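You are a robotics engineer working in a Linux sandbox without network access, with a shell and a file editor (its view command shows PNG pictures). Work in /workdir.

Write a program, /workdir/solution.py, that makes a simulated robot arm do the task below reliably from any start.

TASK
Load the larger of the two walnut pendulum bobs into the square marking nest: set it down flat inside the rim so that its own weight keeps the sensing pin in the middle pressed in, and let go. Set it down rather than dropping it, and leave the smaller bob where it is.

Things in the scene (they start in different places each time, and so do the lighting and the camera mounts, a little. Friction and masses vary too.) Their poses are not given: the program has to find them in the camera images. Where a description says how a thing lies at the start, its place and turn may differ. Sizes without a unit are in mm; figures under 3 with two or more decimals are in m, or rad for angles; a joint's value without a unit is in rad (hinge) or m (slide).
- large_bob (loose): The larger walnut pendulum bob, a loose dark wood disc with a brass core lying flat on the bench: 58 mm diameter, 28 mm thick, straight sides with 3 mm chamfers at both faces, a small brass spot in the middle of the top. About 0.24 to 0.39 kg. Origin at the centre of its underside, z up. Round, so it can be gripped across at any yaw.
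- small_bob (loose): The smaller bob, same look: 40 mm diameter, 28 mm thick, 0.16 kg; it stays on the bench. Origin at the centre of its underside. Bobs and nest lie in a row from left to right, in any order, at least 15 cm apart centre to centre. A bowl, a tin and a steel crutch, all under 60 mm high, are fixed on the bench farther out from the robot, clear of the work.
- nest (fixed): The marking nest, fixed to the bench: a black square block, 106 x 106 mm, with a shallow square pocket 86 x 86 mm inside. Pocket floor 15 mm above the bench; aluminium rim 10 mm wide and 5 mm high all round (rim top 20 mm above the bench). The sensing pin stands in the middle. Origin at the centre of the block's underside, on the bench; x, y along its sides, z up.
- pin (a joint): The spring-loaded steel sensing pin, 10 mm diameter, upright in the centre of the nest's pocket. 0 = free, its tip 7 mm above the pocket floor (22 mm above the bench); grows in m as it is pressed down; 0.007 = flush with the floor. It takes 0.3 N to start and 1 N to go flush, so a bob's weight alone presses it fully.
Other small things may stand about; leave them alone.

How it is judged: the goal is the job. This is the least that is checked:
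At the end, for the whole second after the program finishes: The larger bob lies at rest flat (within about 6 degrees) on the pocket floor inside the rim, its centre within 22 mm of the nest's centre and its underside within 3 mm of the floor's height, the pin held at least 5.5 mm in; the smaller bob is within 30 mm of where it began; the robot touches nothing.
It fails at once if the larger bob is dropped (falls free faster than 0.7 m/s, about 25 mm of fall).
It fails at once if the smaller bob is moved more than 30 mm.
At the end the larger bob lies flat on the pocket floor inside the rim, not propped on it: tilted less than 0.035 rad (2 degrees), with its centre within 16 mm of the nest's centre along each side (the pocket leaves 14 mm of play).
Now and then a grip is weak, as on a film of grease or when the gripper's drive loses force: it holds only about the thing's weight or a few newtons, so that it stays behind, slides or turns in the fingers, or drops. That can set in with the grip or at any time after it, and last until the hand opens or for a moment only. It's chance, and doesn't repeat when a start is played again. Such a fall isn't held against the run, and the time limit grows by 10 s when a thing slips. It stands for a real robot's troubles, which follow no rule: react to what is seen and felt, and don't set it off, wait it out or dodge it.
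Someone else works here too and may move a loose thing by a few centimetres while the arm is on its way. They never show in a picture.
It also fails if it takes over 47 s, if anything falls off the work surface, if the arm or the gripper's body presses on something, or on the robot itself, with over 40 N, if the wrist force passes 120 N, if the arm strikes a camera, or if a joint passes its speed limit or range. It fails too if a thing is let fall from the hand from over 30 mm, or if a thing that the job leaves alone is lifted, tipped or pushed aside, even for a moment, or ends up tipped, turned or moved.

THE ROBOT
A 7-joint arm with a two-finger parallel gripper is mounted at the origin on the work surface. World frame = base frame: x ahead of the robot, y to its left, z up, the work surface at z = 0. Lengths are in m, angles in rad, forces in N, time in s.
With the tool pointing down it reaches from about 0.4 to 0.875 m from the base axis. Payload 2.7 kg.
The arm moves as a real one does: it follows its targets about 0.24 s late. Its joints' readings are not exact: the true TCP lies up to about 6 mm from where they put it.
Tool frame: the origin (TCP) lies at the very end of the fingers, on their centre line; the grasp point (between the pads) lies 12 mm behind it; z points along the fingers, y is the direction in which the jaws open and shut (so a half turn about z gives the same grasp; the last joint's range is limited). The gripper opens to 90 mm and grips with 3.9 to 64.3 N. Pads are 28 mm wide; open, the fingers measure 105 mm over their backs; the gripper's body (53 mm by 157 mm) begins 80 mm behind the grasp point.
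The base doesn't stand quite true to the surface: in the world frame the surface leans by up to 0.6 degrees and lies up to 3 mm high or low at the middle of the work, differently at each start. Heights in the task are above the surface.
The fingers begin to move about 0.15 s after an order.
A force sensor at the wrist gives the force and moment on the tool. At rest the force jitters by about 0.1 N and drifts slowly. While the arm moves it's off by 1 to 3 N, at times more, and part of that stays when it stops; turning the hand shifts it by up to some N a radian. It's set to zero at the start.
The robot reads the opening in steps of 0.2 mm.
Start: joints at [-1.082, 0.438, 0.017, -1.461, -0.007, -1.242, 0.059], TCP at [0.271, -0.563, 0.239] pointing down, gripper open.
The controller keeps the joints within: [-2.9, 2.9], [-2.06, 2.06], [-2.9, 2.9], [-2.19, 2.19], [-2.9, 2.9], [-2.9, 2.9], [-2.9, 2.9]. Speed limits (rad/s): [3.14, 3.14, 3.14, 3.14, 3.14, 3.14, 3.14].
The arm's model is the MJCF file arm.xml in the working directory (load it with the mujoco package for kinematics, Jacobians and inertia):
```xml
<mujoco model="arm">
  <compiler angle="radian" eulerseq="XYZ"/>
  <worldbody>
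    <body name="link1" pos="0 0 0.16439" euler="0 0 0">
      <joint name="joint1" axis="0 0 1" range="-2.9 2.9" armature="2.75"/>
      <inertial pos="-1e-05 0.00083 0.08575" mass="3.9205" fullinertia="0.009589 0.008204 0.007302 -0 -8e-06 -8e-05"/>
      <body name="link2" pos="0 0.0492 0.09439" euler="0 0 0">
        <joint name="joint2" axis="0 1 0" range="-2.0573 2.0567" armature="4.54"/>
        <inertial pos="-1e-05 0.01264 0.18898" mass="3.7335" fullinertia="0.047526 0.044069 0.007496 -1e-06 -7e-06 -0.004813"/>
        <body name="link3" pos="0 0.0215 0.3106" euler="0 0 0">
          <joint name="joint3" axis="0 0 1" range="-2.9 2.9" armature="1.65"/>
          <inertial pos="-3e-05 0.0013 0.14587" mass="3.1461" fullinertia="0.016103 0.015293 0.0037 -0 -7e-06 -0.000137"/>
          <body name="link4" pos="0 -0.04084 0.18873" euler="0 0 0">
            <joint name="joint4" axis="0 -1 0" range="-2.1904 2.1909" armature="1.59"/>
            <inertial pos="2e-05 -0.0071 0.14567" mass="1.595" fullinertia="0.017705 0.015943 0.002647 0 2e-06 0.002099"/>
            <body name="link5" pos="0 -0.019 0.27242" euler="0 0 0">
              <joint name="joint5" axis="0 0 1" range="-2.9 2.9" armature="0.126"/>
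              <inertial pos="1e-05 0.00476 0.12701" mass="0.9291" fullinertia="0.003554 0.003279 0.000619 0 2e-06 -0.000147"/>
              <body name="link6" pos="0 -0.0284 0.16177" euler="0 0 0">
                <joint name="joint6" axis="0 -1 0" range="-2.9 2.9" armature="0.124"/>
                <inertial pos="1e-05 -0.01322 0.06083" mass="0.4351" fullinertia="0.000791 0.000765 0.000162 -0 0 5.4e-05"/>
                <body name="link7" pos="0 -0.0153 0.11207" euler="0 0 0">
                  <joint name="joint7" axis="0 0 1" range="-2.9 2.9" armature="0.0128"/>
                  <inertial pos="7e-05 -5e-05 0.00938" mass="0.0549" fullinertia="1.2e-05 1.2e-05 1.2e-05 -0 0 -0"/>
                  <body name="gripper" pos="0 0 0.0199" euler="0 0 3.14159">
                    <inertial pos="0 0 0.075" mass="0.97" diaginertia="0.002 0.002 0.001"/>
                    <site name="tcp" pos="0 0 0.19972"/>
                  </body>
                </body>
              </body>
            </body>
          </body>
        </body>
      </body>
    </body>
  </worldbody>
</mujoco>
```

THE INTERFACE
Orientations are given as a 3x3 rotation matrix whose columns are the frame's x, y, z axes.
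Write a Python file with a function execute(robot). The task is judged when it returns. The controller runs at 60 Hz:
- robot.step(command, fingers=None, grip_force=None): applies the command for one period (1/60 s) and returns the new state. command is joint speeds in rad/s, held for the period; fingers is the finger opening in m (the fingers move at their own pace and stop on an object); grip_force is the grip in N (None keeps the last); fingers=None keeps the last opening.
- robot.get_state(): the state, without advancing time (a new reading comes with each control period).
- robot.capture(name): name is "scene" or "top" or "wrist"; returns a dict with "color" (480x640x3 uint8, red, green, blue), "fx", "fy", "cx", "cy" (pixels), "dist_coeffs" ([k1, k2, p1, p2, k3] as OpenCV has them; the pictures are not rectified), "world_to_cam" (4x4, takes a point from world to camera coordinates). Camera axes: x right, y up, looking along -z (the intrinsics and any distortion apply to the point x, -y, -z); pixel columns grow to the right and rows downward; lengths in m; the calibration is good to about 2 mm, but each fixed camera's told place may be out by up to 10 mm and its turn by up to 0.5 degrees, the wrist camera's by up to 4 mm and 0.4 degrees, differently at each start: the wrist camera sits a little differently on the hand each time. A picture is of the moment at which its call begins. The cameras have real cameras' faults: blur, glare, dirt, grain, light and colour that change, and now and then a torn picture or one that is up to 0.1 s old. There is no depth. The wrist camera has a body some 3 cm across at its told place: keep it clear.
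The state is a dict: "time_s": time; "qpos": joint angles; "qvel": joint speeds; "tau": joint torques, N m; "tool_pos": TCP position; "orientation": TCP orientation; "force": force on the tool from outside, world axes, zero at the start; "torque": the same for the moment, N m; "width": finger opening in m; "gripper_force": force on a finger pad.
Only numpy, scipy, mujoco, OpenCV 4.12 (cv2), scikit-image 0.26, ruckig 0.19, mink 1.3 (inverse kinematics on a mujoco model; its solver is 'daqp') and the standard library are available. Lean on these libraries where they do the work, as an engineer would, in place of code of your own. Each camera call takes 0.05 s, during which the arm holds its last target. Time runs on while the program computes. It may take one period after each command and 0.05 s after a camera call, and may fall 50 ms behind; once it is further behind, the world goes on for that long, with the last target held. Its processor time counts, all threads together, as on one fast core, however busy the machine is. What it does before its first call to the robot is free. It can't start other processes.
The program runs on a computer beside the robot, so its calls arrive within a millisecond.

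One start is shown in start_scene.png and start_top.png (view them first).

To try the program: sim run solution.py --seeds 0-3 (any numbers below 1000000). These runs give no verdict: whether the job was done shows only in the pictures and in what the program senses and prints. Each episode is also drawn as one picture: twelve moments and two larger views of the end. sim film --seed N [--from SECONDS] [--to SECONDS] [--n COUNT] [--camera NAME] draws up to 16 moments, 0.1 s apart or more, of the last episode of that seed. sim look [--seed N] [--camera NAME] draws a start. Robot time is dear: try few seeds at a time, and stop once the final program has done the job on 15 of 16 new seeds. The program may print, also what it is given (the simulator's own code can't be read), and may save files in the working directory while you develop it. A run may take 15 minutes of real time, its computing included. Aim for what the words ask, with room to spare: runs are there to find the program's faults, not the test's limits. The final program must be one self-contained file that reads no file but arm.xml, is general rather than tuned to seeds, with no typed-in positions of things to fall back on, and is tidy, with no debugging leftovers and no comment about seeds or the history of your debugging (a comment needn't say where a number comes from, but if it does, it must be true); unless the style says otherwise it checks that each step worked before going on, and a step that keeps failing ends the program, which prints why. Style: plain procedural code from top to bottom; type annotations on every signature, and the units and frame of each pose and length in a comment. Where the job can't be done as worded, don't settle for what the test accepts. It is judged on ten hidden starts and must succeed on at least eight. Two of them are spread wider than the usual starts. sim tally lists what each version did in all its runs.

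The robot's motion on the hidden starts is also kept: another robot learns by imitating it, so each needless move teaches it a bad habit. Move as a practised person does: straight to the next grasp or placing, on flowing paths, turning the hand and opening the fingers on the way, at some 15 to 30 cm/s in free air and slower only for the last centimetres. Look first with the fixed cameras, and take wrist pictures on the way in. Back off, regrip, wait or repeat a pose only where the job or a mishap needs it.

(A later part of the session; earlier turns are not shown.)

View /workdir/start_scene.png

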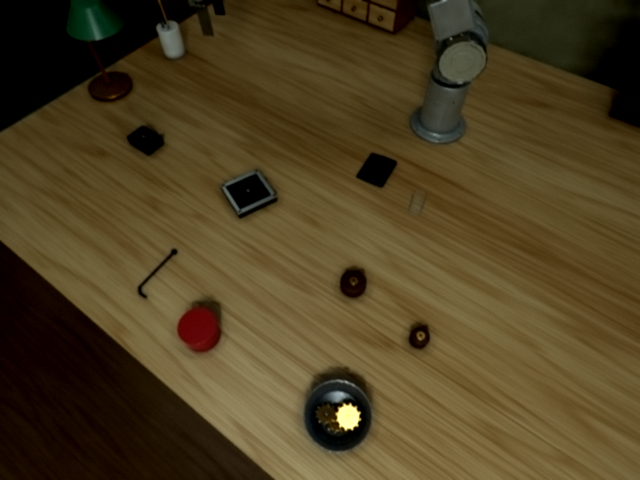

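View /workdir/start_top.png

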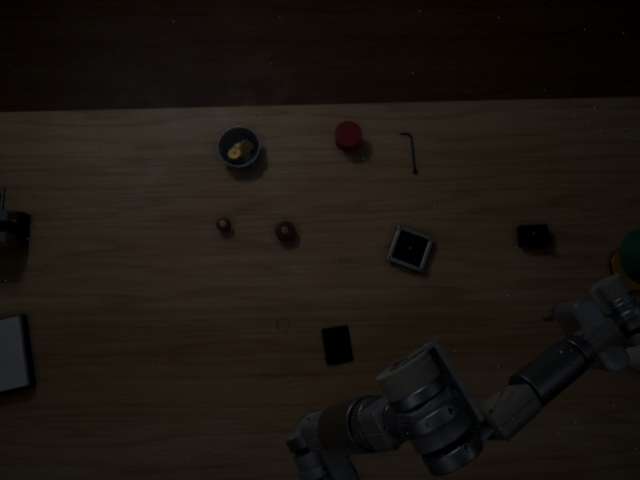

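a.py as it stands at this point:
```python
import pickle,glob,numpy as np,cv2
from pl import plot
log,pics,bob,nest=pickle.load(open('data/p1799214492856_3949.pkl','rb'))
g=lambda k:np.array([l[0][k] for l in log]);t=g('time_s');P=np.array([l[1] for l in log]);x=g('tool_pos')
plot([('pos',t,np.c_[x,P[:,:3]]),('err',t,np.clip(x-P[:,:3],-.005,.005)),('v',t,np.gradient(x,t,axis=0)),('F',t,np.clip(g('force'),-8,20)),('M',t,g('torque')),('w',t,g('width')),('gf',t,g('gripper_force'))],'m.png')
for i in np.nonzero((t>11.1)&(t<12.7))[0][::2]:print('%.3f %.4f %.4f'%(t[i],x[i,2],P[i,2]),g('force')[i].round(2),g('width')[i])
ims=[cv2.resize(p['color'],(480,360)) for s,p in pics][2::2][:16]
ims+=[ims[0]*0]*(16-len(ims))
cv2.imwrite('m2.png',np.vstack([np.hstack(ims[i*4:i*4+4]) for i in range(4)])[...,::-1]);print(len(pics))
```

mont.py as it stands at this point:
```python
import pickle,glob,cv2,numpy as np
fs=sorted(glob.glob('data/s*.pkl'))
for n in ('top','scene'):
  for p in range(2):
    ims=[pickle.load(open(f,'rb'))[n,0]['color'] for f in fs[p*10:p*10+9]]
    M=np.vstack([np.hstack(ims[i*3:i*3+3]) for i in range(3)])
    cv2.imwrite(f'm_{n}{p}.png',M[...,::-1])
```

```bash
cd /workdir; cat > solution.py <<'E'
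"""Load the larger pendulum bob into the marking nest.

The fixed cameras give the rough layout, wrist pictures taken on the way refine it, and
the wrist force tells when the bob stands on the pocket floor.

Lengths are in m, angles in rad, forces in N and times in s. A "pose" is an array
[x, y, z, yaw] in the world frame: of the middle of the underside for a thing, and of the
TCP for the hand, which always points down (its yaw is the heading of the tool's x axis).
"""
from types import SimpleNamespace
from typing import Any, Optional

import cv2
import mink
import mujoco
import numpy as np
import ruckig
from scipy.ndimage import maximum_filter

Array = np.ndarray
Arm = SimpleNamespace          # the robot, its last state and its planned motion
Picture = dict[str, Any]       # a camera's picture and calibration
Tracks = dict[str, list[Array]]  # for each thing, the poses at which it was seen, oldest first

# The things (m; heights above a thing's own underside).
RADIUS = {"large": 0.029, "small": 0.020}
BOB_HEIGHT, CHAMFER, SPOT_RADIUS = 0.028, 0.003, 0.009
NEST_HALF, POCKET_HALF, PIN_RADIUS = 0.053, 0.043, 0.005
FLOOR_HEIGHT, RIM_HEIGHT = 0.015, 0.020

# Vision.
BENCH_CENTRE, BENCH_HALF = np.array([0.6, 0.0]), np.array([0.36, 0.66])  # m, world xy: searched
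CELL = 0.003                   # m on the bench per cell of an overhead map
RAY_STEP = 0.0005              # m between samples across an edge
RAY = np.arange(-40, 41) * RAY_STEP  # m from where the edge is expected
MIN_FIT = 0.6                  # edge score (0 to 1) from which a thing counts as seen
LOOK_PERIOD = 0.2              # s between wrist pictures

# The hand and its motion.
DT, LAG = 1 / 60, 0.28         # s: control period, and the arm's delay behind its target
OPEN, SHUT = 0.09, 0.03        # m, finger openings ordered
PAD_HALF, FINGER_BACK = 0.014, 0.053  # m, tool frame: extent of the open fingers in x and y
GRIP_FORCE = 35.0              # N
GRIP_HEIGHT = 0.012            # m, fingertips above the bob's underside: clear of the rim
HOVER_Z, SEARCH_Z = 0.11, 0.24  # m, world z of the TCP over the bob and for a wide look
LOW_CARRY, HIGH_CARRY = 0.05, 0.07  # m, the carried bob's underside above the bench
PASSING_GAP = 0.08             # m, centre to centre, when carrying past the small bob
CREEP_GAP = 0.008              # m above the pocket floor, where the slow descent begins
TRAVEL_SPEED, VERTICAL_SPEED, CREEP_SPEED = 0.27, 0.16, 0.015  # m/s
ACCELERATION, JERK = 0.7, 4.0  # m/s^2, m/s^3
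TURN_RADIUS = 0.2              # m of travel that count as much as 1 rad of yaw
TOUCH_FORCE, BUMP_FORCE = 4.0, 12.0  # N, rise in upward force: set down, and unplanned
SEATED_OFFSET = 0.012          # m from the nest's centre along each side, for a bob well inside
ATTEMPTS = 5


# ---------------------------------------------------------------- pictures

def project(picture: Picture, points: Array) -> Array:
    """Pixel column and row of points (..., 3; m, world frame)."""
    to_cam = picture["world_to_cam"]
    p = points @ to_cam[:3, :3].T + to_cam[:3, 3]
    depth = np.maximum(-p[..., 2], 1e-3)
    x, y = p[..., 0] / depth, -p[..., 1] / depth
    k1, k2, p1, p2, k3 = picture["dist_coeffs"]
    r2 = x * x + y * y
    radial = 1 + r2 * (k1 + r2 * (k2 + r2 * k3))
    u = x * radial + 2 * p1 * x * y + p2 * (r2 + 2 * x * x)
    v = y * radial + p1 * (r2 + 2 * y * y) + 2 * p2 * x * y
    return np.stack([picture["fx"] * u + picture["cx"], picture["fy"] * v + picture["cy"]], -1)


def develop(picture: Picture) -> Picture:
    """Add a denoised float image and the camera's place (m, world frame)."""
    image = cv2.GaussianBlur(cv2.medianBlur(picture["color"], 3), (3, 3), 0.7).astype(np.float32)
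    return dict(picture, image=image, eye=np.linalg.inv(picture["world_to_cam"])[:3, 3])


def blank(picture: Picture, corners: Array) -> None:
    """Mark as unseen whatever lies behind the convex body with these corners (m, world frame)."""
    hull = cv2.convexHull(np.rint(project(picture, corners)).astype(np.int32))
    cv2.fillConvexPoly(picture["image"], hull, (np.nan,) * 3)


def blank_hand(picture: Picture, state: dict) -> None:
    """Mark the gripper's body and fingers as unseen in a wrist picture."""
    gap = state["width"] / 2
    # Corners in m, tool frame.
    parts = [[(x, y, z) for x in (0.0, 0.027) for y in (-0.09, 0.09) for z in (-0.09, -0.11)]]
    for side in (-1, 1):
        parts.append([(x, side * (gap + y), z) for x in (-0.016, 0.016)
                      for y, z in ((-0.002, 0.002), (0.009, 0.002), (-0.002, -0.09), (0.02, -0.09))])
    for part in parts:
        blank(picture, state["tool_pos"] + np.array(part) @ state["orientation"].T)


def sample(picture: Picture, xy: Array, z: float) -> Array:
    """Colours at a grid (rows, columns, 2) of places at height z (m, world frame); NaN if unseen."""
    pixels = project(picture, np.dstack([xy, np.full(xy.shape[:2], z)])).astype(np.float32)
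    return cv2.remap(picture["image"], pixels, None, cv2.INTER_LINEAR, borderValue=(np.nan,) * 3)


def heading(angle: Any) -> Array:
    """Unit xy vectors at these angles (rad)."""
    return np.stack([np.cos(angle), np.sin(angle)], -1)


def in_frame(xy: Array, pose: Array) -> Array:
    """Places (m, world xy) in the frame of a pose."""
    return (xy - pose[:2]) @ heading(pose[3] + np.array([0, np.pi / 2])).T


# ---------------------------------------------------------------- finding the things

def expected_edges(picture: Picture, name: str, pose: Array) -> tuple[Array, Array, Array, float]:
    """Where a thing's edges would show, cast from the camera onto the level of its top.

    Returns their places (m, world xy), outward normals, polarity (1 if brighter outside,
    -1 if darker, 0 if either) and that level (m, world z). The first 48 are the outline.
    """
    eye = picture["eye"]
    level = pose[2] + (RIM_HEIGHT if name == "nest" else BOB_HEIGHT)
    if name == "nest":
        normals = heading(pose[3] + np.repeat(np.arange(4), 12) * np.pi / 2)
        along = np.tile(np.linspace(-0.036, 0.036, 12), 4)[:, None] * normals[:, ::-1] * [-1, 1]
        outline = pose[:2] + along + NEST_HALF * normals
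        rings = [(pose[:2] + along + POCKET_HALF * normals, z) for z in (RIM_HEIGHT, FLOOR_HEIGHT)]
    else:
        normals = heading(np.arange(48) * np.pi / 24)
        r = RADIUS[name]
        profile = (r - CHAMFER, BOB_HEIGHT), (r, BOB_HEIGHT - CHAMFER), (r, CHAMFER), (r - CHAMFER, 0)
        rings = [(pose[:2] + radius * normals, z) for radius, z in profile]
    cast = np.array([eye[:2] + (xy - eye[:2]) * (eye[2] - level) / (eye[2] - pose[2] - z)
                     for xy, z in rings])
    outward = (cast * normals).sum(-1)
    if name == "nest":
        inner, inner_normals, polarity = cast[outward.argmin(0), np.arange(48)], normals, 1
    else:
        outline = cast[outward.argmax(0), np.arange(48)]
        inner, inner_normals, polarity = pose[:2] + SPOT_RADIUS * normals[::3], normals[::3], -1
    return (np.vstack([outline, inner]), np.vstack([normals, inner_normals]),
            np.r_[np.zeros(48), np.full(len(inner), polarity)], level)


def fit_edges(picture: Picture, name: str, guess: Array) -> tuple[float, Array]:
    """Fit a thing's edges to the picture, from a pose good to 1 cm. Returns score and pose."""
    places, normals, polarity, level = expected_edges(picture, name, guess)
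    colours = sample(picture, places[:, None] + RAY[:, None] * normals[:, None], level)
    middle = len(RAY) // 2
    seen = np.isfinite(colours[:, middle - 8:middle + 9]).all((1, 2))
    if seen[:48].sum() < 16:
        return 0.0, guess

    # Edge strength along each ray, as a relative change in brightness and hue.
    dark, bright = np.percentile(colours[np.isfinite(colours[..., 1]), 1], [5, 90])
    logs = np.log(np.maximum(colours - dark, 0) + 0.25 * (bright - dark) + 4)
    pixel = np.linalg.norm(picture["eye"] - guess[:3]) / picture["fx"]  # m
    k = max(3, round(1.3 * pixel / RAY_STEP))
    red, green, blue = np.nan_to_num(logs[:, 2 * k:] - logs[:, :-2 * k]).transpose(2, 0, 1)
    any_edge = np.sqrt(green ** 2 + (red - green) ** 2 + (blue - green) ** 2)
    strength = np.where(polarity[:, None] == 0, any_edge, polarity[:, None] * green)
    strength = np.pad(strength, ((0, 0), (k, k)))[seen]

    # How far each edge moves outward per unit of x, y, z and yaw.
    lever = places - guess[:2]
    rise = ((places - picture["eye"][:2]) * normals).sum(1) / (picture["eye"][2] - level)
    turn = (lever[:, 0] * normals[:, 1] - lever[:, 1] * normals[:, 0]) * (name == "nest")
    jacobian = np.c_[normals, rise, turn][seen]

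    # Vote for the shift that puts most rays on an edge.
    steps = np.arange(-9, 10) * 0.001
    turns = np.arange(-3, 4) * 0.04 if name == "nest" else [0.0]
    shifts = np.stack(np.meshgrid(steps, steps, [0.0], turns), -1).reshape(-1, 4)
    cells = np.clip(np.rint(shifts @ jacobian.T / RAY_STEP).astype(int) + middle, 5, len(RAY) - 6)
    rays = np.arange(len(strength))
    best = np.tanh(strength / 0.6)[rays, cells].mean(1).argmax()

    # Refine by robust least squares on the nearest edges; the guessed height is a weak prior.
    window = cells[best][:, None] + np.arange(-5, 6)
    peak = window[rays, strength[rays[:, None], window].argmax(1)]
    trust = np.clip(strength[rays, peak] / 0.3, 0, 1)
    shift = shifts[best]
    prior = np.diag([1e-3, 1e-3, 0.03, 1e-6])
    for _ in range(6):
        weighted = jacobian.T * trust / (1 + ((RAY[peak] - jacobian @ shift) / 0.001) ** 2)
        shift = np.linalg.solve(weighted @ jacobian + prior, weighted @ RAY[peak])
    on_edge = np.abs(RAY[peak] - jacobian @ shift) < max(0.0015, 0.7 * pixel)
    return float(np.mean(trust * on_edge)), guess + shift


def templates(name: str) -> list[tuple[float, Array]]:
    """A thing's brightness from above, in map cells, each with its yaw (rad)."""
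    def beyond(distance: Array) -> Array:
        return np.clip(distance / CELL + 0.5, 0, 1).astype(np.float32)

    cells = int((RADIUS.get(name, NEST_HALF) + 0.013) / CELL)
    axis = np.arange(-cells, cells + 1) * CELL  # m from the thing's centre
    xy = np.stack(np.meshgrid(axis, axis, indexing="ij"), -1)
    radius = np.linalg.norm(xy, axis=-1)
    if name == "nest":
        squares = [(yaw, np.abs(in_frame(xy, np.array([0, 0, 0, yaw]))).max(-1))
                   for yaw in np.arange(8) * np.pi / 16]
        return [(yaw, beyond(d - POCKET_HALF) - 0.4 * beyond(d - NEST_HALF)
                 + 0.7 * beyond(PIN_RADIUS - radius)) for yaw, d in squares]
    spot = beyond(SPOT_RADIUS - radius)
    face = slice(cells - 6, cells + 7)  # the top alone shows a bob on a dark ground too
    return [(0.0, beyond(radius - RADIUS[name]) + 0.9 * spot), (0.0, spot[face, face].copy())]


TEMPLATES = {name: templates(name) for name in ("large", "small", "nest")}


def search(picture: Picture, name: str, centre: Array, half: Array, z: float,
           count: int) -> list[tuple[float, Array]]:
    """Candidates (score, pose) for a thing at height z within centre +- half (m, world), best first."""
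    xs, ys = (np.arange(c - h, c + h, CELL) for c, h in zip(centre, half))
    top = z + (RIM_HEIGHT if name == "nest" else BOB_HEIGHT)
    view = sample(picture, np.stack(np.meshgrid(xs, ys, indexing="ij"), -1), top)[..., 1]
    unseen = np.isnan(view)
    if unseen.mean() > 0.8:
        return []
    view = np.where(unseen, np.median(view[~unseen]), view)
    matches = np.array([np.pad(cv2.matchTemplate(view, t, cv2.TM_CCOEFF_NORMED), len(t) // 2)
                        for _, t in TEMPLATES[name]])
    match = np.where(unseen, 0, matches.max(0))
    peaks = np.argwhere((match == maximum_filter(match, 11)) & (match > 0.3))
    found = [fit_edges(picture, name,
                       np.array([xs[i], ys[j], z, TEMPLATES[name][matches[:, i, j].argmax()][0]]))
             for i, j in peaks[np.argsort(-match[tuple(peaks.T)])[:count]]]
    return sorted(found, key=lambda candidate: -candidate[0])
E
cat > ev.py <<'E'
import pickle,glob,time,sys
from solution import *
cv2.setNumThreads(1)
for k,f in enumerate(sorted(glob.glob('data/s*.pkl'))):
    d=pickle.load(open(f,'rb'));print(k);t=time.process_time()
    for nm in ('large','small','nest'):
        r='  '+nm[0]
        for n in('top','scene'):
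            o=search(develop(d[n,0]),nm,BENCH_CENTRE,BENCH_HALF,0,8)
            r+='   '+n+' '+' | '.join('(%.3f %.3f %.3f) %.2f'%(*p[:3],q) for q,p in o[:2])
        print(r)
print(time.process_time()-t)
E
cat > ew.py <<'E'
import pickle,glob,time,sys
from solution import *
cv2.setNumThreads(1)
for f in sorted(glob.glob('data/p*.pkl')):
    log,pics,bob,nest=pickle.load(open(f,'rb'));print(f,bob,nest)
    for s,p in pics:
        t=time.process_time();p=develop(p);blank_hand(p,s);r='%.2f z%.3f '%(s['time_s'],s['tool_pos'][2])
        held=s['width']<.06
        if held:
            q,b=fit_edges(p,'large',np.r_[s['tool_pos']-[0,0,.012],0]);r+='H %.2f %s'%(q,((b[:3]-s['tool_pos'])*1000).round(1))
            a=heading(np.arange(16)*np.pi/8)*.032
            blank(p,np.vstack([np.c_[b[:2]+a,np.full(16,b[2]+z)] for z in(0,.028)]))
        else:
            end=s['time_s']>9
            o=search(p,'large',(nest if end else bob)[:2],[.1,.1],.015*end,3);r+='B '+' '.join('%.2f %s'%(q,(b[:3]*1000).round(1)) for q,b in o[:2])
            o=search(p,'small',(nest if end else bob)[:2],[.1,.1],.015*end,3);r+=' s%.2f'%(o[0][0] if o else 0)
        q,b=fit_edges(p,'nest',nest);q,b=fit_edges(p,'nest',np.r_[b[:2],0,b[3]]);r+='   N %.2f %s'%(q,(b*1000).round(1))
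        print(r,'%.3f'%(time.process_time()-t))
E
python ev.py; python ew.py
```

```text
0
  l   top (0.570 -0.046 -0.010) 0.83 | (0.554 -0.619 0.004) 0.65   scene (0.542 -0.056 -0.021) 0.80 | (0.542 -0.629 0.003) 0.55
  s   top (0.571 -0.287 -0.002) 0.91 | (0.323 0.105 -0.002) 0.76   scene (0.558 -0.054 -0.003) 0.61 | (0.549 -0.300 -0.016) 0.61
  n   top (0.562 0.248 0.006) 0.83 | (0.481 -0.474 -0.010) 0.45   scene (0.545 0.248 0.009) 0.82 | (0.529 -0.607 -0.002) 0.43
1
  l   top (0.545 0.129 -0.011) 0.83 | (0.852 0.210 0.003) 0.59   scene (0.550 0.111 -0.019) 0.69 | (0.333 -0.599 -0.006) 0.58
  s   top (0.557 -0.213 -0.009) 0.78 | (0.310 0.117 0.002) 0.66   scene (0.569 -0.622 -0.002) 0.51 | (0.564 0.108 -0.004) 0.43
  n   top (0.526 -0.049 -0.010) 0.87 | (0.297 -0.599 -0.007) 0.52   scene (0.321 -0.611 -0.015) 0.61 | (0.536 -0.065 -0.009) 0.57
2
  l   top (0.547 0.105 -0.007) 0.83 | (0.551 -0.630 0.004) 0.55   scene (0.540 0.111 -0.023) 0.83 | (0.557 -0.622 0.003) 0.52
  s   top (0.451 -0.259 -0.008) 0.85 | (0.315 0.093 0.002) 0.83   scene (0.556 -0.621 0.007) 0.62 | (0.448 -0.256 -0.018) 0.58
  n   top (0.583 -0.085 -0.003) 0.77 | (0.548 -0.087 -0.001) 0.49   scene (0.585 -0.074 0.001) 0.73 | (0.547 -0.605 0.000) 0.46
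3
  l   top (0.561 -0.613 0.002) 0.64 | (0.497 0.118 -0.012) 0.61   scene (0.470 0.120 -0.024) 0.66 | (0.558 -0.597 0.006) 0.46
  s   top (0.503 0.272 -0.006) 0.86 | (0.491 0.111 -0.002) 0.61   scene (0.481 0.275 -0.016) 0.62 | (0.303 -0.203 0.002) 0.54
  n   top (0.597 -0.234 0.002) 0.86 | (0.817 0.183 0.004) 0.42   scene (0.583 -0.226 -0.009) 0.72 | (0.541 -0.592 -0.005) 0.50
4
  l   top (0.567 -0.288 -0.002) 0.80 | (0.867 0.259 -0.005) 0.57   scene (0.570 -0.303 -0.017) 0.73 | (0.290 -0.530 -0.002) 0.58
  s   top (0.445 -0.025 -0.006) 0.84 | (0.870 0.258 -0.004) 0.68   scene (0.304 -0.528 -0.000) 0.57 | (0.279 -0.137 -0.001) 0.48
  n   top (0.543 0.256 -0.006) 0.96 | (0.536 -0.607 -0.008) 0.48   scene (0.542 0.252 0.002) 0.82 | (0.546 -0.610 -0.005) 0.46
5
  l   top (0.581 0.093 -0.005) 0.78 | (0.538 -0.619 0.003) 0.62   scene (0.576 0.089 -0.014) 0.88 | (0.368 -0.654 -0.008) 0.53
  s   top (0.570 0.292 -0.004) 0.76 | (0.586 0.085 -0.003) 0.59   scene (0.563 0.293 -0.007) 0.70 | (0.370 -0.642 -0.006) 0.62
  n   top (0.546 -0.145 0.000) 0.88 | (0.526 -0.378 -0.008) 0.40   scene (0.547 -0.149 0.002) 0.78 | (0.536 -0.383 -0.008) 0.44
6
  l   top (0.502 -0.293 -0.011) 0.88 | (0.553 -0.628 0.002) 0.56   scene (0.496 -0.303 -0.025) 0.83 | (0.563 -0.626 0.007) 0.47
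  s   top (0.598 0.040 -0.007) 0.73 | (0.560 -0.616 0.001) 0.66   scene (0.598 0.040 -0.018) 0.78 | (0.332 0.102 -0.003) 0.59
  n   top (0.555 0.217 0.003) 0.88 | (0.320 0.437 -0.003) 0.49   scene (0.559 0.222 -0.005) 0.87 | (0.338 0.461 0.000) 0.48
7
  l   top (0.507 -0.025 -0.009) 0.81 | (0.553 -0.621 0.004) 0.57   scene (0.492 -0.022 -0.011) 0.73 | (0.545 -0.616 0.006) 0.41
  s   top (0.533 -0.231 -0.004) 0.86 | (0.560 -0.609 0.000) 0.58   scene (0.517 -0.230 -0.014) 0.73 | (0.288 0.129 -0.006) 0.58
  n   top (0.515 0.290 0.003) 0.74 | (0.774 0.202 0.004) 0.38   scene (0.506 0.298 0.003) 0.88 | (0.541 -0.603 0.000) 0.54
8
  l   top (0.579 0.116 -0.007) 0.85 | (0.410 0.552 0.000) 0.60   scene (0.556 0.114 -0.021) 0.81 | (0.551 -0.615 0.004) 0.49
  s   top (0.583 -0.260 -0.005) 0.86 | (0.737 -0.548 0.002) 0.77   scene (0.289 0.100 0.006) 0.59 | (0.565 -0.263 -0.016) 0.55
  n   top (0.506 0.314 0.000) 0.86 | (0.354 -0.293 -0.010) 0.47   scene (0.491 0.317 0.000) 0.93 | (0.486 0.333 -0.000) 0.48
9
  l   top (0.412 0.156 -0.010) 0.77 | (0.548 -0.626 0.006) 0.57   scene (0.405 0.154 -0.026) 0.89 | (0.560 -0.629 0.006) 0.58
  s   top (0.620 -0.033 -0.005) 0.95 | (0.848 0.242 0.002) 0.64   scene (0.620 -0.036 -0.020) 0.80 | (0.548 -0.627 -0.005) 0.52
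  n   top (0.419 -0.239 -0.005) 0.72 | (0.373 -0.429 0.011) 0.43   scene (0.422 -0.239 -0.005) 0.78 | (0.353 0.433 0.002) 0.45
10
  l   top (0.592 0.210 -0.011) 0.70 | (0.542 -0.620 0.001) 0.58   scene (0.595 0.203 -0.013) 0.91 | (0.906 -0.529 0.004) 0.44
  s   top (0.485 0.019 -0.008) 0.79 | (0.304 0.100 -0.003) 0.66   scene (0.484 -0.542 -0.000) 0.54 | (0.914 -0.526 -0.003) 0.48
  n   top (0.565 -0.268 -0.005) 0.85 | (0.831 0.140 -0.007) 0.43   scene (0.571 -0.274 -0.003) 0.79 | (0.535 -0.610 -0.005) 0.42
11
  l   top (0.481 -0.119 -0.008) 0.80 | (0.546 -0.615 0.002) 0.57   scene (0.475 -0.121 -0.020) 0.84 | (0.720 -0.441 0.004) 0.44
  s   top (0.580 -0.299 -0.008) 0.86 | (0.552 -0.603 0.002) 0.56   scene (0.579 -0.302 -0.016) 0.64 | (0.594 -0.443 0.007) 0.51
  n   top (0.471 0.269 -0.001) 0.74 | (0.794 0.206 0.000) 0.43   scene (0.469 0.276 0.000) 0.86 | (0.539 -0.605 -0.004) 0.48
12
  l   top (0.555 0.049 -0.005) 0.66 | (0.551 -0.616 -0.001) 0.59   scene (0.552 0.038 -0.017) 0.80 | (0.554 -0.627 0.003) 0.52
  s   top (0.671 0.170 -0.002) 0.63 | (0.472 -0.191 -0.001) 0.55   scene (0.540 -0.630 -0.007) 0.55 | (0.331 0.104 -0.003) 0.54
  n   top (0.518 0.356 0.003) 0.92 | (0.540 -0.601 -0.004) 0.49   scene (0.523 0.349 -0.003) 0.75 | (0.545 -0.605 -0.006) 0.42
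13
  l   top (0.494 0.106 -0.008) 0.88 | (0.562 -0.615 0.003) 0.62   scene (0.469 0.096 -0.022) 0.88 | (0.550 -0.619 0.007) 0.53
  s   top (0.737 0.354 -0.004) 0.62 | (0.569 -0.607 -0.001) 0.62   scene (0.573 -0.254 -0.016) 0.62 | (0.822 0.262 0.001) 0.54
  n   top (0.630 0.198 -0.001) 0.86 | (0.791 -0.606 -0.005) 0.48   scene (0.619 0.193 0.008) 0.72 | (0.539 -0.609 -0.004) 0.51
14
  l   top (0.632 0.330 -0.007) 0.91 | (0.755 0.230 -0.000) 0.53   scene (0.629 0.327 -0.015) 0.80 | (0.594 -0.422 0.002) 0.52
  s   top (0.612 -0.281 0.001) 0.90 | (0.633 0.319 -0.003) 0.62   scene (0.611 -0.280 -0.007) 0.59 | (0.264 -0.218 0.003) 0.48
  n   top (0.621 0.115 0.004) 0.86 | (0.542 -0.608 -0.009) 0.50   scene (0.622 0.113 -0.006) 0.76 | (0.547 -0.596 0.002) 0.47
15
  l   top (0.473 0.348 -0.008) 0.94 | (0.548 -0.612 0.006) 0.64   scene (0.471 0.343 -0.010) 0.94 | (0.266 -0.547 -0.009) 0.55
  s   top (0.580 -0.061 -0.000) 0.89 | (0.476 0.337 -0.003) 0.67   scene (0.578 -0.065 -0.012) 0.77 | (0.273 -0.533 -0.000) 0.58
  n   top (0.510 -0.247 -0.004) 0.91 | (0.799 -0.058 -0.009) 0.50   scene (0.508 -0.248 -0.008) 0.64 | (0.559 -0.588 0.001) 0.37
16
  l   top (0.529 0.330 -0.006) 0.66 | (0.538 -0.603 0.001) 0.59   scene (0.540 0.322 -0.010) 0.89 | (0.560 -0.630 -0.004) 0.56
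  s   top (0.451 0.030 -0.003) 0.95 | (0.533 0.323 -0.004) 0.65   scene (0.460 0.018 -0.017) 0.64 | (0.558 -0.234 0.003) 0.52
  n   top (0.519 -0.235 -0.001) 0.80 | (0.499 -0.233 -0.002) 0.51   scene (0.540 -0.245 -0.002) 0.81 | (0.327 0.421 0.014) 0.45
17
  l   top (0.608 -0.014 -0.001) 0.84 | (0.546 -0.636 0.003) 0.61   scene (0.613 0.000 -0.018) 0.88 | (0.558 -0.610 0.002) 0.55
  s   top (0.605 -0.024 -0.004) 0.64 | (0.630 -0.602 -0.002) 0.64   scene (0.565 -0.606 -0.002) 0.60 | (0.563 -0.231 -0.006) 0.56
  n   top (0.378 0.386 -0.003) 0.99 | (0.355 -0.250 -0.007) 0.42   scene (0.388 0.402 -0.004) 0.78 | (0.371 -0.454 -0.013) 0.35
18
  l   top (0.510 0.312 -0.009) 0.75 | (0.551 -0.611 0.004) 0.56   scene (0.506 0.310 -0.017) 0.86 | (0.843 0.223 -0.001) 0.49
  s   top (0.604 -0.250 -0.001) 0.58 | (0.560 -0.601 -0.001) 0.55   scene (0.313 0.136 0.006) 0.47 | (0.545 -0.603 -0.003) 0.46
  n   top (0.618 -0.263 -0.008) 0.71 | (0.534 -0.607 -0.006) 0.43   scene (0.615 -0.263 -0.004) 0.66 | (0.547 -0.591 0.005) 0.48
19
  l   top (0.421 0.223 -0.006) 0.84 | (0.563 -0.600 0.003) 0.54   scene (0.392 0.214 -0.024) 0.88 | (0.490 -0.172 -0.009) 0.47
  s   top (0.503 -0.169 0.001) 0.89 | (0.567 -0.591 0.001) 0.62   scene (0.291 0.099 0.002) 0.68 | (0.292 0.128 0.004) 0.62
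  n   top (0.522 0.075 0.002) 0.77 | (0.548 -0.606 -0.005) 0.50   scene (0.513 0.070 0.007) 0.70 | (0.540 -0.611 -0.006) 0.49
0.4540863959999992
data/p1799214492856_3949.pkl [0.55   0.1195 0.     0.    ] [ 0.5325     -0.056       0.          0.55904862]
2.53 z0.169 B 0.43 [491.7  86.    3.8] 0.36 [ 5.52e+02  9.63e+01 -4.00e-01] s0.52   N 0.94 [ 5.329e+02 -5.740e+01 -1.000e-01  5.490e+02] 0.113
2.78 z0.158 B 1.00 [551.3 121.4  -5.5] 0.47 [493.   86.6  -1.6] s0.48   N 1.00 [ 5.324e+02 -5.750e+01  3.000e-01  5.488e+02] 0.046
3.03 z0.149 B 1.00 [550.3 120.4  -5.8] 0.33 [531.4 188.3   2.7] s0.50   N 0.93 [ 5.320e+02 -5.760e+01  2.000e-01  5.461e+02] 0.038
3.28 z0.140 B 0.98 [548.8 119.7  -7.7] 0.27 [527.2 195.2   2.5] s0.48   N 0.83 [531.8 -57.4   0.7 551.8] 0.046
3.53 z0.134 B 0.94 [548.  118.5  -7.1] 0.26 [531.8  63.3  -3.5] s0.42   N 0.79 [532.4 -56.2   2.5 550.3] 0.038
3.78 z0.131 B 0.97 [548.4 118.2  -5.7] 0.24 [526.1  63.6  -0.8] s0.36   N 0.96 [532.5 -55.5   3.6 544.1] 0.045
4.03 z0.131 B 0.92 [548.5 117.9  -5.7] 0.19 [526.1  63.3  -0. ] s0.39   N 0.80 [532.7 -55.1   4.  544.1] 0.036
4.13 z0.131 B 0.95 [548.1 118.1  -5.8] 0.25 [524.9  63.9  -0.7] s0.37   N 0.79 [532.6 -55.4   3.7 544.5] 0.037
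4.38 z0.131 B 0.94 [548.2 118.   -5.9] 0.26 [ 5.252e+02  6.370e+01 -2.000e-01] s0.54   N 0.93 [532.8 -55.    4.3 545.7] 0.037
4.63 z0.125 B 0.97 [548.3 118.   -5.5] 0.23 [5.265e+02 6.280e+01 4.000e-01] s0.53   N 0.75 [533.1 -54.7   5.4 550.5] 0.037
4.88 z0.099 B 0.92 [548.8 117.6  -4.1] 0.38 [494.9 167.5   3.5] s0.52   N 0.96 [534.4 -53.4   8.3 542.4] 0.035
5.13 z0.069 B 0.92 [548.5 117.2  -5. ] 0.32 [503.2 116.6   2.9] s0.52   N 0.00 [532.5 -56.    0.  559. ] 0.024
5.38 z0.039 B 0.94 [548.5 116.9  -4.8] 0.52 [601.1  83.   -2.4] s0.50   N 0.00 [532.5 -56.    0.  559. ] 0.025
5.63 z0.018 B 0.70 [548.9 116.8  -4.9] 0.47 [601.6  83.3  -1.2] s0.61   N 0.00 [532.5 -56.    0.  559. ] 0.024
5.88 z0.014 B 0.47 [550.3 118.4  -1.1] 0.30 [6.029e+02 8.680e+01 6.000e-01] s0.44   N 0.00 [532.5 -56.    0.  559. ] 0.024
7.23 z0.013 H 0.87 [ -1.1   2.3 -13.3]   N 0.00 [532.5 -56.    0.  559. ] 0.011
7.53 z0.024 H 0.87 [ -2.5   2.5 -16.4]   N 0.00 [532.5 -56.    0.  559. ] 0.003
7.83 z0.067 H 1.00 [ -2.5   2.2 -15.5]   N 1.00 [535.1 -52.7   9.5 536.8] 0.011
8.13 z0.084 H 0.97 [ -2.6   2.4 -16.4]   N 0.90 [531.6 -58.2  -0.9 532.4] 0.014
8.43 z0.085 H 0.80 [ -1.8   1.5 -14.1]   N 0.91 [531.5 -58.9  -1.2 534.1] 0.009
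8.73 z0.084 H 0.94 [ -0.5   2.3 -12.8]   N 1.00 [ 5.319e+02 -5.890e+01  4.000e-01  5.399e+02] 0.009
9.03 z0.083 H 0.97 [ -0.8   2.2 -13.6]   N 0.98 [ 5.319e+02 -5.890e+01  4.000e-01  5.428e+02] 0.013
9.22 z0.083 H 0.91 [ -0.5   2.  -11.3]   N 0.98 [531.9 -58.8   1.2 538.7] 0.009
9.47 z0.083 H 0.97 [ -0.9   2.  -13.1]   N 0.98 [ 5.318e+02 -5.880e+01  1.000e-01  5.433e+02] 0.009
9.72 z0.079 H 0.97 [ -0.2   2.  -11.4]   N 1.00 [532.  -58.9   1.3 543. ] 0.009
9.97 z0.057 H 1.00 [ -1.7   2.2 -15.7]   N 1.00 [532.  -59.1   0.7 541. ] 0.013
12.85 z0.025 B 0.52 [551.3 -63.9  17.5] 0.26 [ 548.8 -126.9   18.5] s0.50   N 1.00 [532.2 -59.1   2.3 542.8] 0.019
13.10 z0.028 B 0.75 [530.7 -53.9  11.2] 0.50 [ 610.7 -137.7   17.1] s0.49   N 0.98 [532.2 -59.2   3.2 541.1] 0.023
13.35 z0.060 B 0.77 [531.6 -53.6  14. ] 0.54 [ 608.4 -129.7   16.1] s0.55   N 0.94 [532.  -59.1   2.2 545. ] 0.023
13.60 z0.097 B 0.86 [532.1 -53.2  14.7] 0.58 [ 609.1 -137.9   18.3] s0.49   N 0.86 [ 5.317e+02 -5.870e+01  3.000e-01  5.398e+02] 0.027
13.85 z0.120 B 0.94 [531.9 -53.1  13.8] 0.47 [ 610.6 -134.1   21.6] s0.52   N 0.89 [531.7 -58.5   0.9 540.4] 0.037
data/p1799214493096_3948.pkl [ 0.561  -0.0425  0.      0.    ] [0.552     0.248     0.        0.9817477]
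1.98 z0.177 B 0.54 [ 607.6 -111.9   -2.8] 0.31 [ 5.284e+02 -1.151e+02 -1.000e-01] s0.54   N 0.00 [552.  248.    0.  981.7] 0.034
2.23 z0.168 B 0.95 [563.1 -38.1  -3.1] 0.34 [523.1  12.7   1.6] s0.51   N 0.00 [552.  248.    0.  981.7] 0.024
2.48 z0.153 B 0.88 [561.8 -40.2  -3.2] 0.40 [ 533.9 -111.1    3.9] s0.69   N 0.00 [552.  248.    0.  981.7] 0.024
2.73 z0.142 B 0.92 [560.8 -42.1  -2.4] 0.55 [620.8  12.   -4.3] s0.52   N 0.00 [552.  248.    0.  981.7] 0.024
2.98 z0.135 B 0.98 [559.7 -42.8  -4.1] 0.33 [592.4 -81.5  -2.4] s0.52   N 0.00 [552.  248.    0.  981.7] 0.024
3.23 z0.131 B 0.97 [559.2 -43.   -5.3] 0.43 [636.8  -6.8  -2.8] s0.47   N 0.00 [552.  248.    0.  981.7] 0.024
3.48 z0.131 B 0.97 [559.2 -43.1  -4.9] 0.52 [637.   -6.9  -2.3] s0.47   N 0.00 [552.  248.    0.  981.7] 0.024
3.60 z0.131 B 0.97 [559.1 -43.2  -5.2] 0.49 [636.8  -3.8  -1.3] s0.50   N 0.00 [552.  248.    0.  981.7] 0.019
3.85 z0.131 B 0.97 [559.  -43.1  -5.8] 0.53 [636.9  -7.1  -0.9] s0.59   N 0.00 [552.  248.    0.  981.7] 0.008
4.10 z0.125 B 0.97 [558.9 -43.3  -5.6] 0.66 [476.5   0.5   1.1] s0.52   N 0.00 [552.  248.    0.  981.7] 0.008
4.35 z0.099 B 0.95 [558.8 -43.3  -8.7] 0.37 [ 539.9 -103.2   -0.8] s0.55   N 0.00 [552.  248.    0.  981.7] 0.008
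4.60 z0.069 B 0.94 [559.7 -43.7  -6.5] 0.37 [591.5 -78.8   1.6] s0.56   N 0.00 [552.  248.    0.  981.7] 0.008
4.85 z0.039 B 0.84 [559.8 -44.2  -1.9] 0.58 [615.7 -70.9   1.9] s0.54   N 0.00 [552.  248.    0.  981.7] 0.008
5.10 z0.018 B 0.78 [560.  -44.3  -2.9] 0.57 [617.7   9.5   1.6] s0.66   N 0.00 [552.  248.    0.  981.7] 0.009
5.35 z0.014 B 0.81 [560.1 -44.5  -2.3] 0.56 [621.4   5.   -2.2] s0.61   N 0.00 [552.  248.    0.  981.7] 0.008
6.70 z0.013 H 0.81 [ -3.3  -1.5 -16.6]   N 0.00 [552.  248.    0.  981.7] 0.003
7.00 z0.025 H 0.94 [ -4.   -1.6 -18.2]   N 0.00 [552.  248.    0.  981.7] 0.003
7.30 z0.067 H 0.81 [ -3.1  -1.6 -16.7]   N 0.00 [552.  248.    0.  981.7] 0.003
7.60 z0.081 H 0.91 [ -3.1  -1.3 -16.6]   N 0.00 [552.  248.    0.  981.7] 0.003
7.90 z0.086 H 0.91 [ -3.3  -1.8 -17. ]   N 0.96 [552.2 248.4   8.3 998.4] 0.005
8.20 z0.089 H 0.97 [ -3.1  -1.6 -16.3]   N 0.86 [550.9 250.9   5.7 995.3] 0.006
8.50 z0.088 H 0.91 [ 0.7 -1.8 -9.8]   N 1.00 [550.1 250.6   5.6 999.4] 0.014
8.80 z0.084 H 0.91 [  0.4  -1.7 -10.4]   N 1.00 [549.5 250.6   3.6 997.5] 0.010
9.10 z0.083 H 0.91 [  0.   -1.8 -11.2]   N 1.00 [549.5 250.5   3.7 995.9] 0.014
9.15 z0.083 H 0.91 [ 0.6 -1.5 -9.8]   N 0.96 [549.8 250.5   4.7 991.1] 0.010
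9.40 z0.083 H 0.91 [  0.1  -1.8 -11.2]   N 1.00 [549.5 250.4   3.8 992.1] 0.010
9.65 z0.077 H 0.91 [ 0.8 -1.5 -9.5]   N 1.00 [549.6 250.5   3.5 995.8] 0.013
9.90 z0.056 H 0.94 [  0.3  -1.7 -10.6]   N 1.00 [549.7 250.1   3.1 994.2] 0.009
12.70 z0.026 B 0.94 [551.9 246.8  15.1] 0.53 [581.8 168.   18.3] s0.59   N 0.97 [550.  249.7   5.  993. ] 0.023
12.95 z0.029 B 0.94 [552.  246.8  15.9] 0.66 [613.  176.7  19.2] s0.63   N 0.97 [549.9 249.5   5.  995.7] 0.023
13.20 z0.061 B 1.00 [552.4 247.3  16.3] 0.59 [582.7 316.6  19.8] s0.53   N 0.94 [549.8 250.1   5.4 995.5] 0.023
13.45 z0.099 B 1.00 [552.2 247.8  15.5] 0.55 [606.  169.1  19.2] s0.51   N 0.89 [549.6 250.7   4.6 993.5] 0.027
13.70 z0.122 B 1.00 [552.2 248.1  15.1] 0.44 [602.1 314.1  10.9] s0.50   N 0.90 [549.5 251.    4.5 993.3] 0.037
data/p1799214494415_3951.pkl [0.494  0.1095 0.     0.    ] [ 0.5925     -0.228       0.          1.07992247]
2.45 z0.171 B 0.28 [469.9 104.5  -2.3] 0.27 [497.6  45.6   0.9] s0.46   N 0.00 [ 592.5 -228.     0.  1079.9] 0.034
2.70 z0.159 B 0.92 [482.2 122.2  -8.4] 0.56 [548.7 103.6  -1. ] s0.49   N 0.00 [ 592.5 -228.     0.  1079.9] 0.024
2.95 z0.149 B 0.92 [497.9 111.8  -8.5] 0.29 [462.8 164.3   1.1] s0.45   N 0.00 [ 592.5 -228.     0.  1079.9] 0.024
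3.20 z0.140 B 0.95 [496.9 110.8  -9.3] 0.47 [504.  177.9   3.4] s0.43   N 0.00 [ 592.5 -228.     0.  1079.9] 0.024
3.45 z0.134 B 0.98 [496.  109.7  -9.4] 0.55 [505.5 180.3   3.8] s0.51   N 0.00 [ 592.5 -228.     0.  1079.9] 0.024
3.70 z0.131 B 0.98 [496.  109.5  -8.3] 0.60 [472.3 183.8  -4.6] s0.57   N 0.00 [ 592.5 -228.     0.  1079.9] 0.024
3.95 z0.131 B 0.98 [495.8 109.4  -9.4] 0.55 [505.8 181.5   3.5] s0.52   N 0.00 [ 592.5 -228.     0.  1079.9] 0.024
4.05 z0.131 B 0.98 [495.8 109.3  -8.7] 0.49 [506.2 180.9   4.4] s0.48   N 0.00 [ 592.5 -228.     0.  1079.9] 0.016
4.30 z0.131 B 0.98 [496.2 109.4  -7.6] 0.44 [505.9 181.7   3.4] s0.45   N 0.00 [ 592.5 -228.     0.  1079.9] 0.008
4.55 z0.125 B 0.99 [497.2 109.7  -9.8] 0.52 [441.3 184.2   1.6] s0.49   N 0.00 [ 592.5 -228.     0.  1079.9] 0.008
4.80 z0.099 B 0.95 [495.1 109.3  -9.3] 0.57 [505.1 177.8   2.8] s0.54   N 0.00 [ 592.5 -228.     0.  1079.9] 0.008
5.05 z0.069 B 0.96 [496.4 109.3  -5.7] 0.36 [506.2 167.   -1. ] s0.41   N 0.00 [ 592.5 -228.     0.  1079.9] 0.008
5.30 z0.040 B 0.97 [496.7 108.9  -4.6] 0.62 [494.3  41.5   0.8] s0.61   N 0.00 [ 592.5 -228.     0.  1079.9] 0.008
5.55 z0.018 B 0.95 [496.5 109.   -4.7] 0.53 [505.1 185.    2.4] s0.59   N 0.00 [ 592.5 -228.     0.  1079.9] 0.008
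5.80 z0.014 B 0.88 [496.9 108.8  -3.5] 0.61 [513.4  29.8  -0.7] s0.60   N 0.00 [ 592.5 -228.     0.  1079.9] 0.008
7.15 z0.013 H 0.85 [ -0.9  -0.1 -22.2]   N 0.00 [ 592.5 -228.     0.  1079.9] 0.003
7.45 z0.025 H 0.93 [ -1.5  -0.1 -22.9]   N 0.00 [ 592.5 -228.     0.  1079.9] 0.003
7.75 z0.067 H 1.00 [ -1.2  -0.4 -22.7]   N 0.00 [ 592.5 -228.     0.  1079.9] 0.003
8.05 z0.083 H 0.85 [ -0.  -2. -23.]   N 0.00 [ 592.5 -228.     0.  1079.9] 0.003
8.35 z0.088 H 0.85 [ -0.   -1.9 -22.8]   N 0.00 [ 592.5 -228.     0.  1079.9] 0.003
8.65 z0.088 H 0.89 [ -0.2  -1.8 -22.5]   N 0.86 [ 584.6 -230.6    1.8 1074.2] 0.007
8.95 z0.088 H 0.84 [  0.9  -2.  -20.6]   N 1.00 [ 584.3 -232.3   -1.9 1068.9] 0.014
9.25 z0.087 H 0.85 [  1.3  -2.  -20. ]   N 0.98 [ 585.1 -232.7   -4.4 1077.1] 0.009
9.55 z0.083 H 0.80 [  2.5  -0.1 -18.5]   N 0.97 [ 585.2 -232.7   -3.6 1084. ] 0.009
9.83 z0.083 H 0.72 [  2.9  -0.1 -18. ]   N 0.97 [ 585.2 -232.7   -4.7 1082.9] 0.009
10.08 z0.083 H 0.78 [  2.   -0.3 -19.3]   N 0.97 [ 585.1 -232.6   -3.9 1080.9] 0.013
10.33 z0.077 H 0.77 [  3.   -0.1 -18.2]   N 0.92 [ 584.9 -232.7   -4.5 1088.8] 0.009
10.58 z0.056 H 0.87 [  2.  -1. -19.]   N 0.97 [ 584.9 -232.7   -3.5 1085.8] 0.009
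13.35 z0.027 B 0.88 [ 596.6 -229.9   11.3] 0.46 [ 671.2 -148.2   14.2] s0.53   N 0.97 [ 585.3 -232.5   -3.5 1079. ] 0.022
13.60 z0.029 B 0.87 [ 597.2 -230.3   12.2] 0.52 [ 662.5 -156.6   16.1] s0.52   N 0.98 [ 585.2 -233.    -1.4 1082.6] 0.018
13.85 z0.061 B 0.94 [ 597.8 -230.1   13.4] 0.57 [ 676.6 -146.2   17.9] s0.43   N 0.93 [ 585.1 -232.5   -1.7 1082.1] 0.024
14.10 z0.099 B 0.95 [ 597.5 -230.    12.9] 0.58 [ 601.6 -147.8   19.6] s0.43   N 0.95 [ 585.2 -232.4   -3.3 1077.3] 0.025
14.35 z0.122 B 0.94 [ 597.6 -229.9   12.5] 0.37 [ 619.5 -170.3   18.4] s0.52   N 0.94 [ 585.4 -232.4   -3.4 1080.7] 0.036
```

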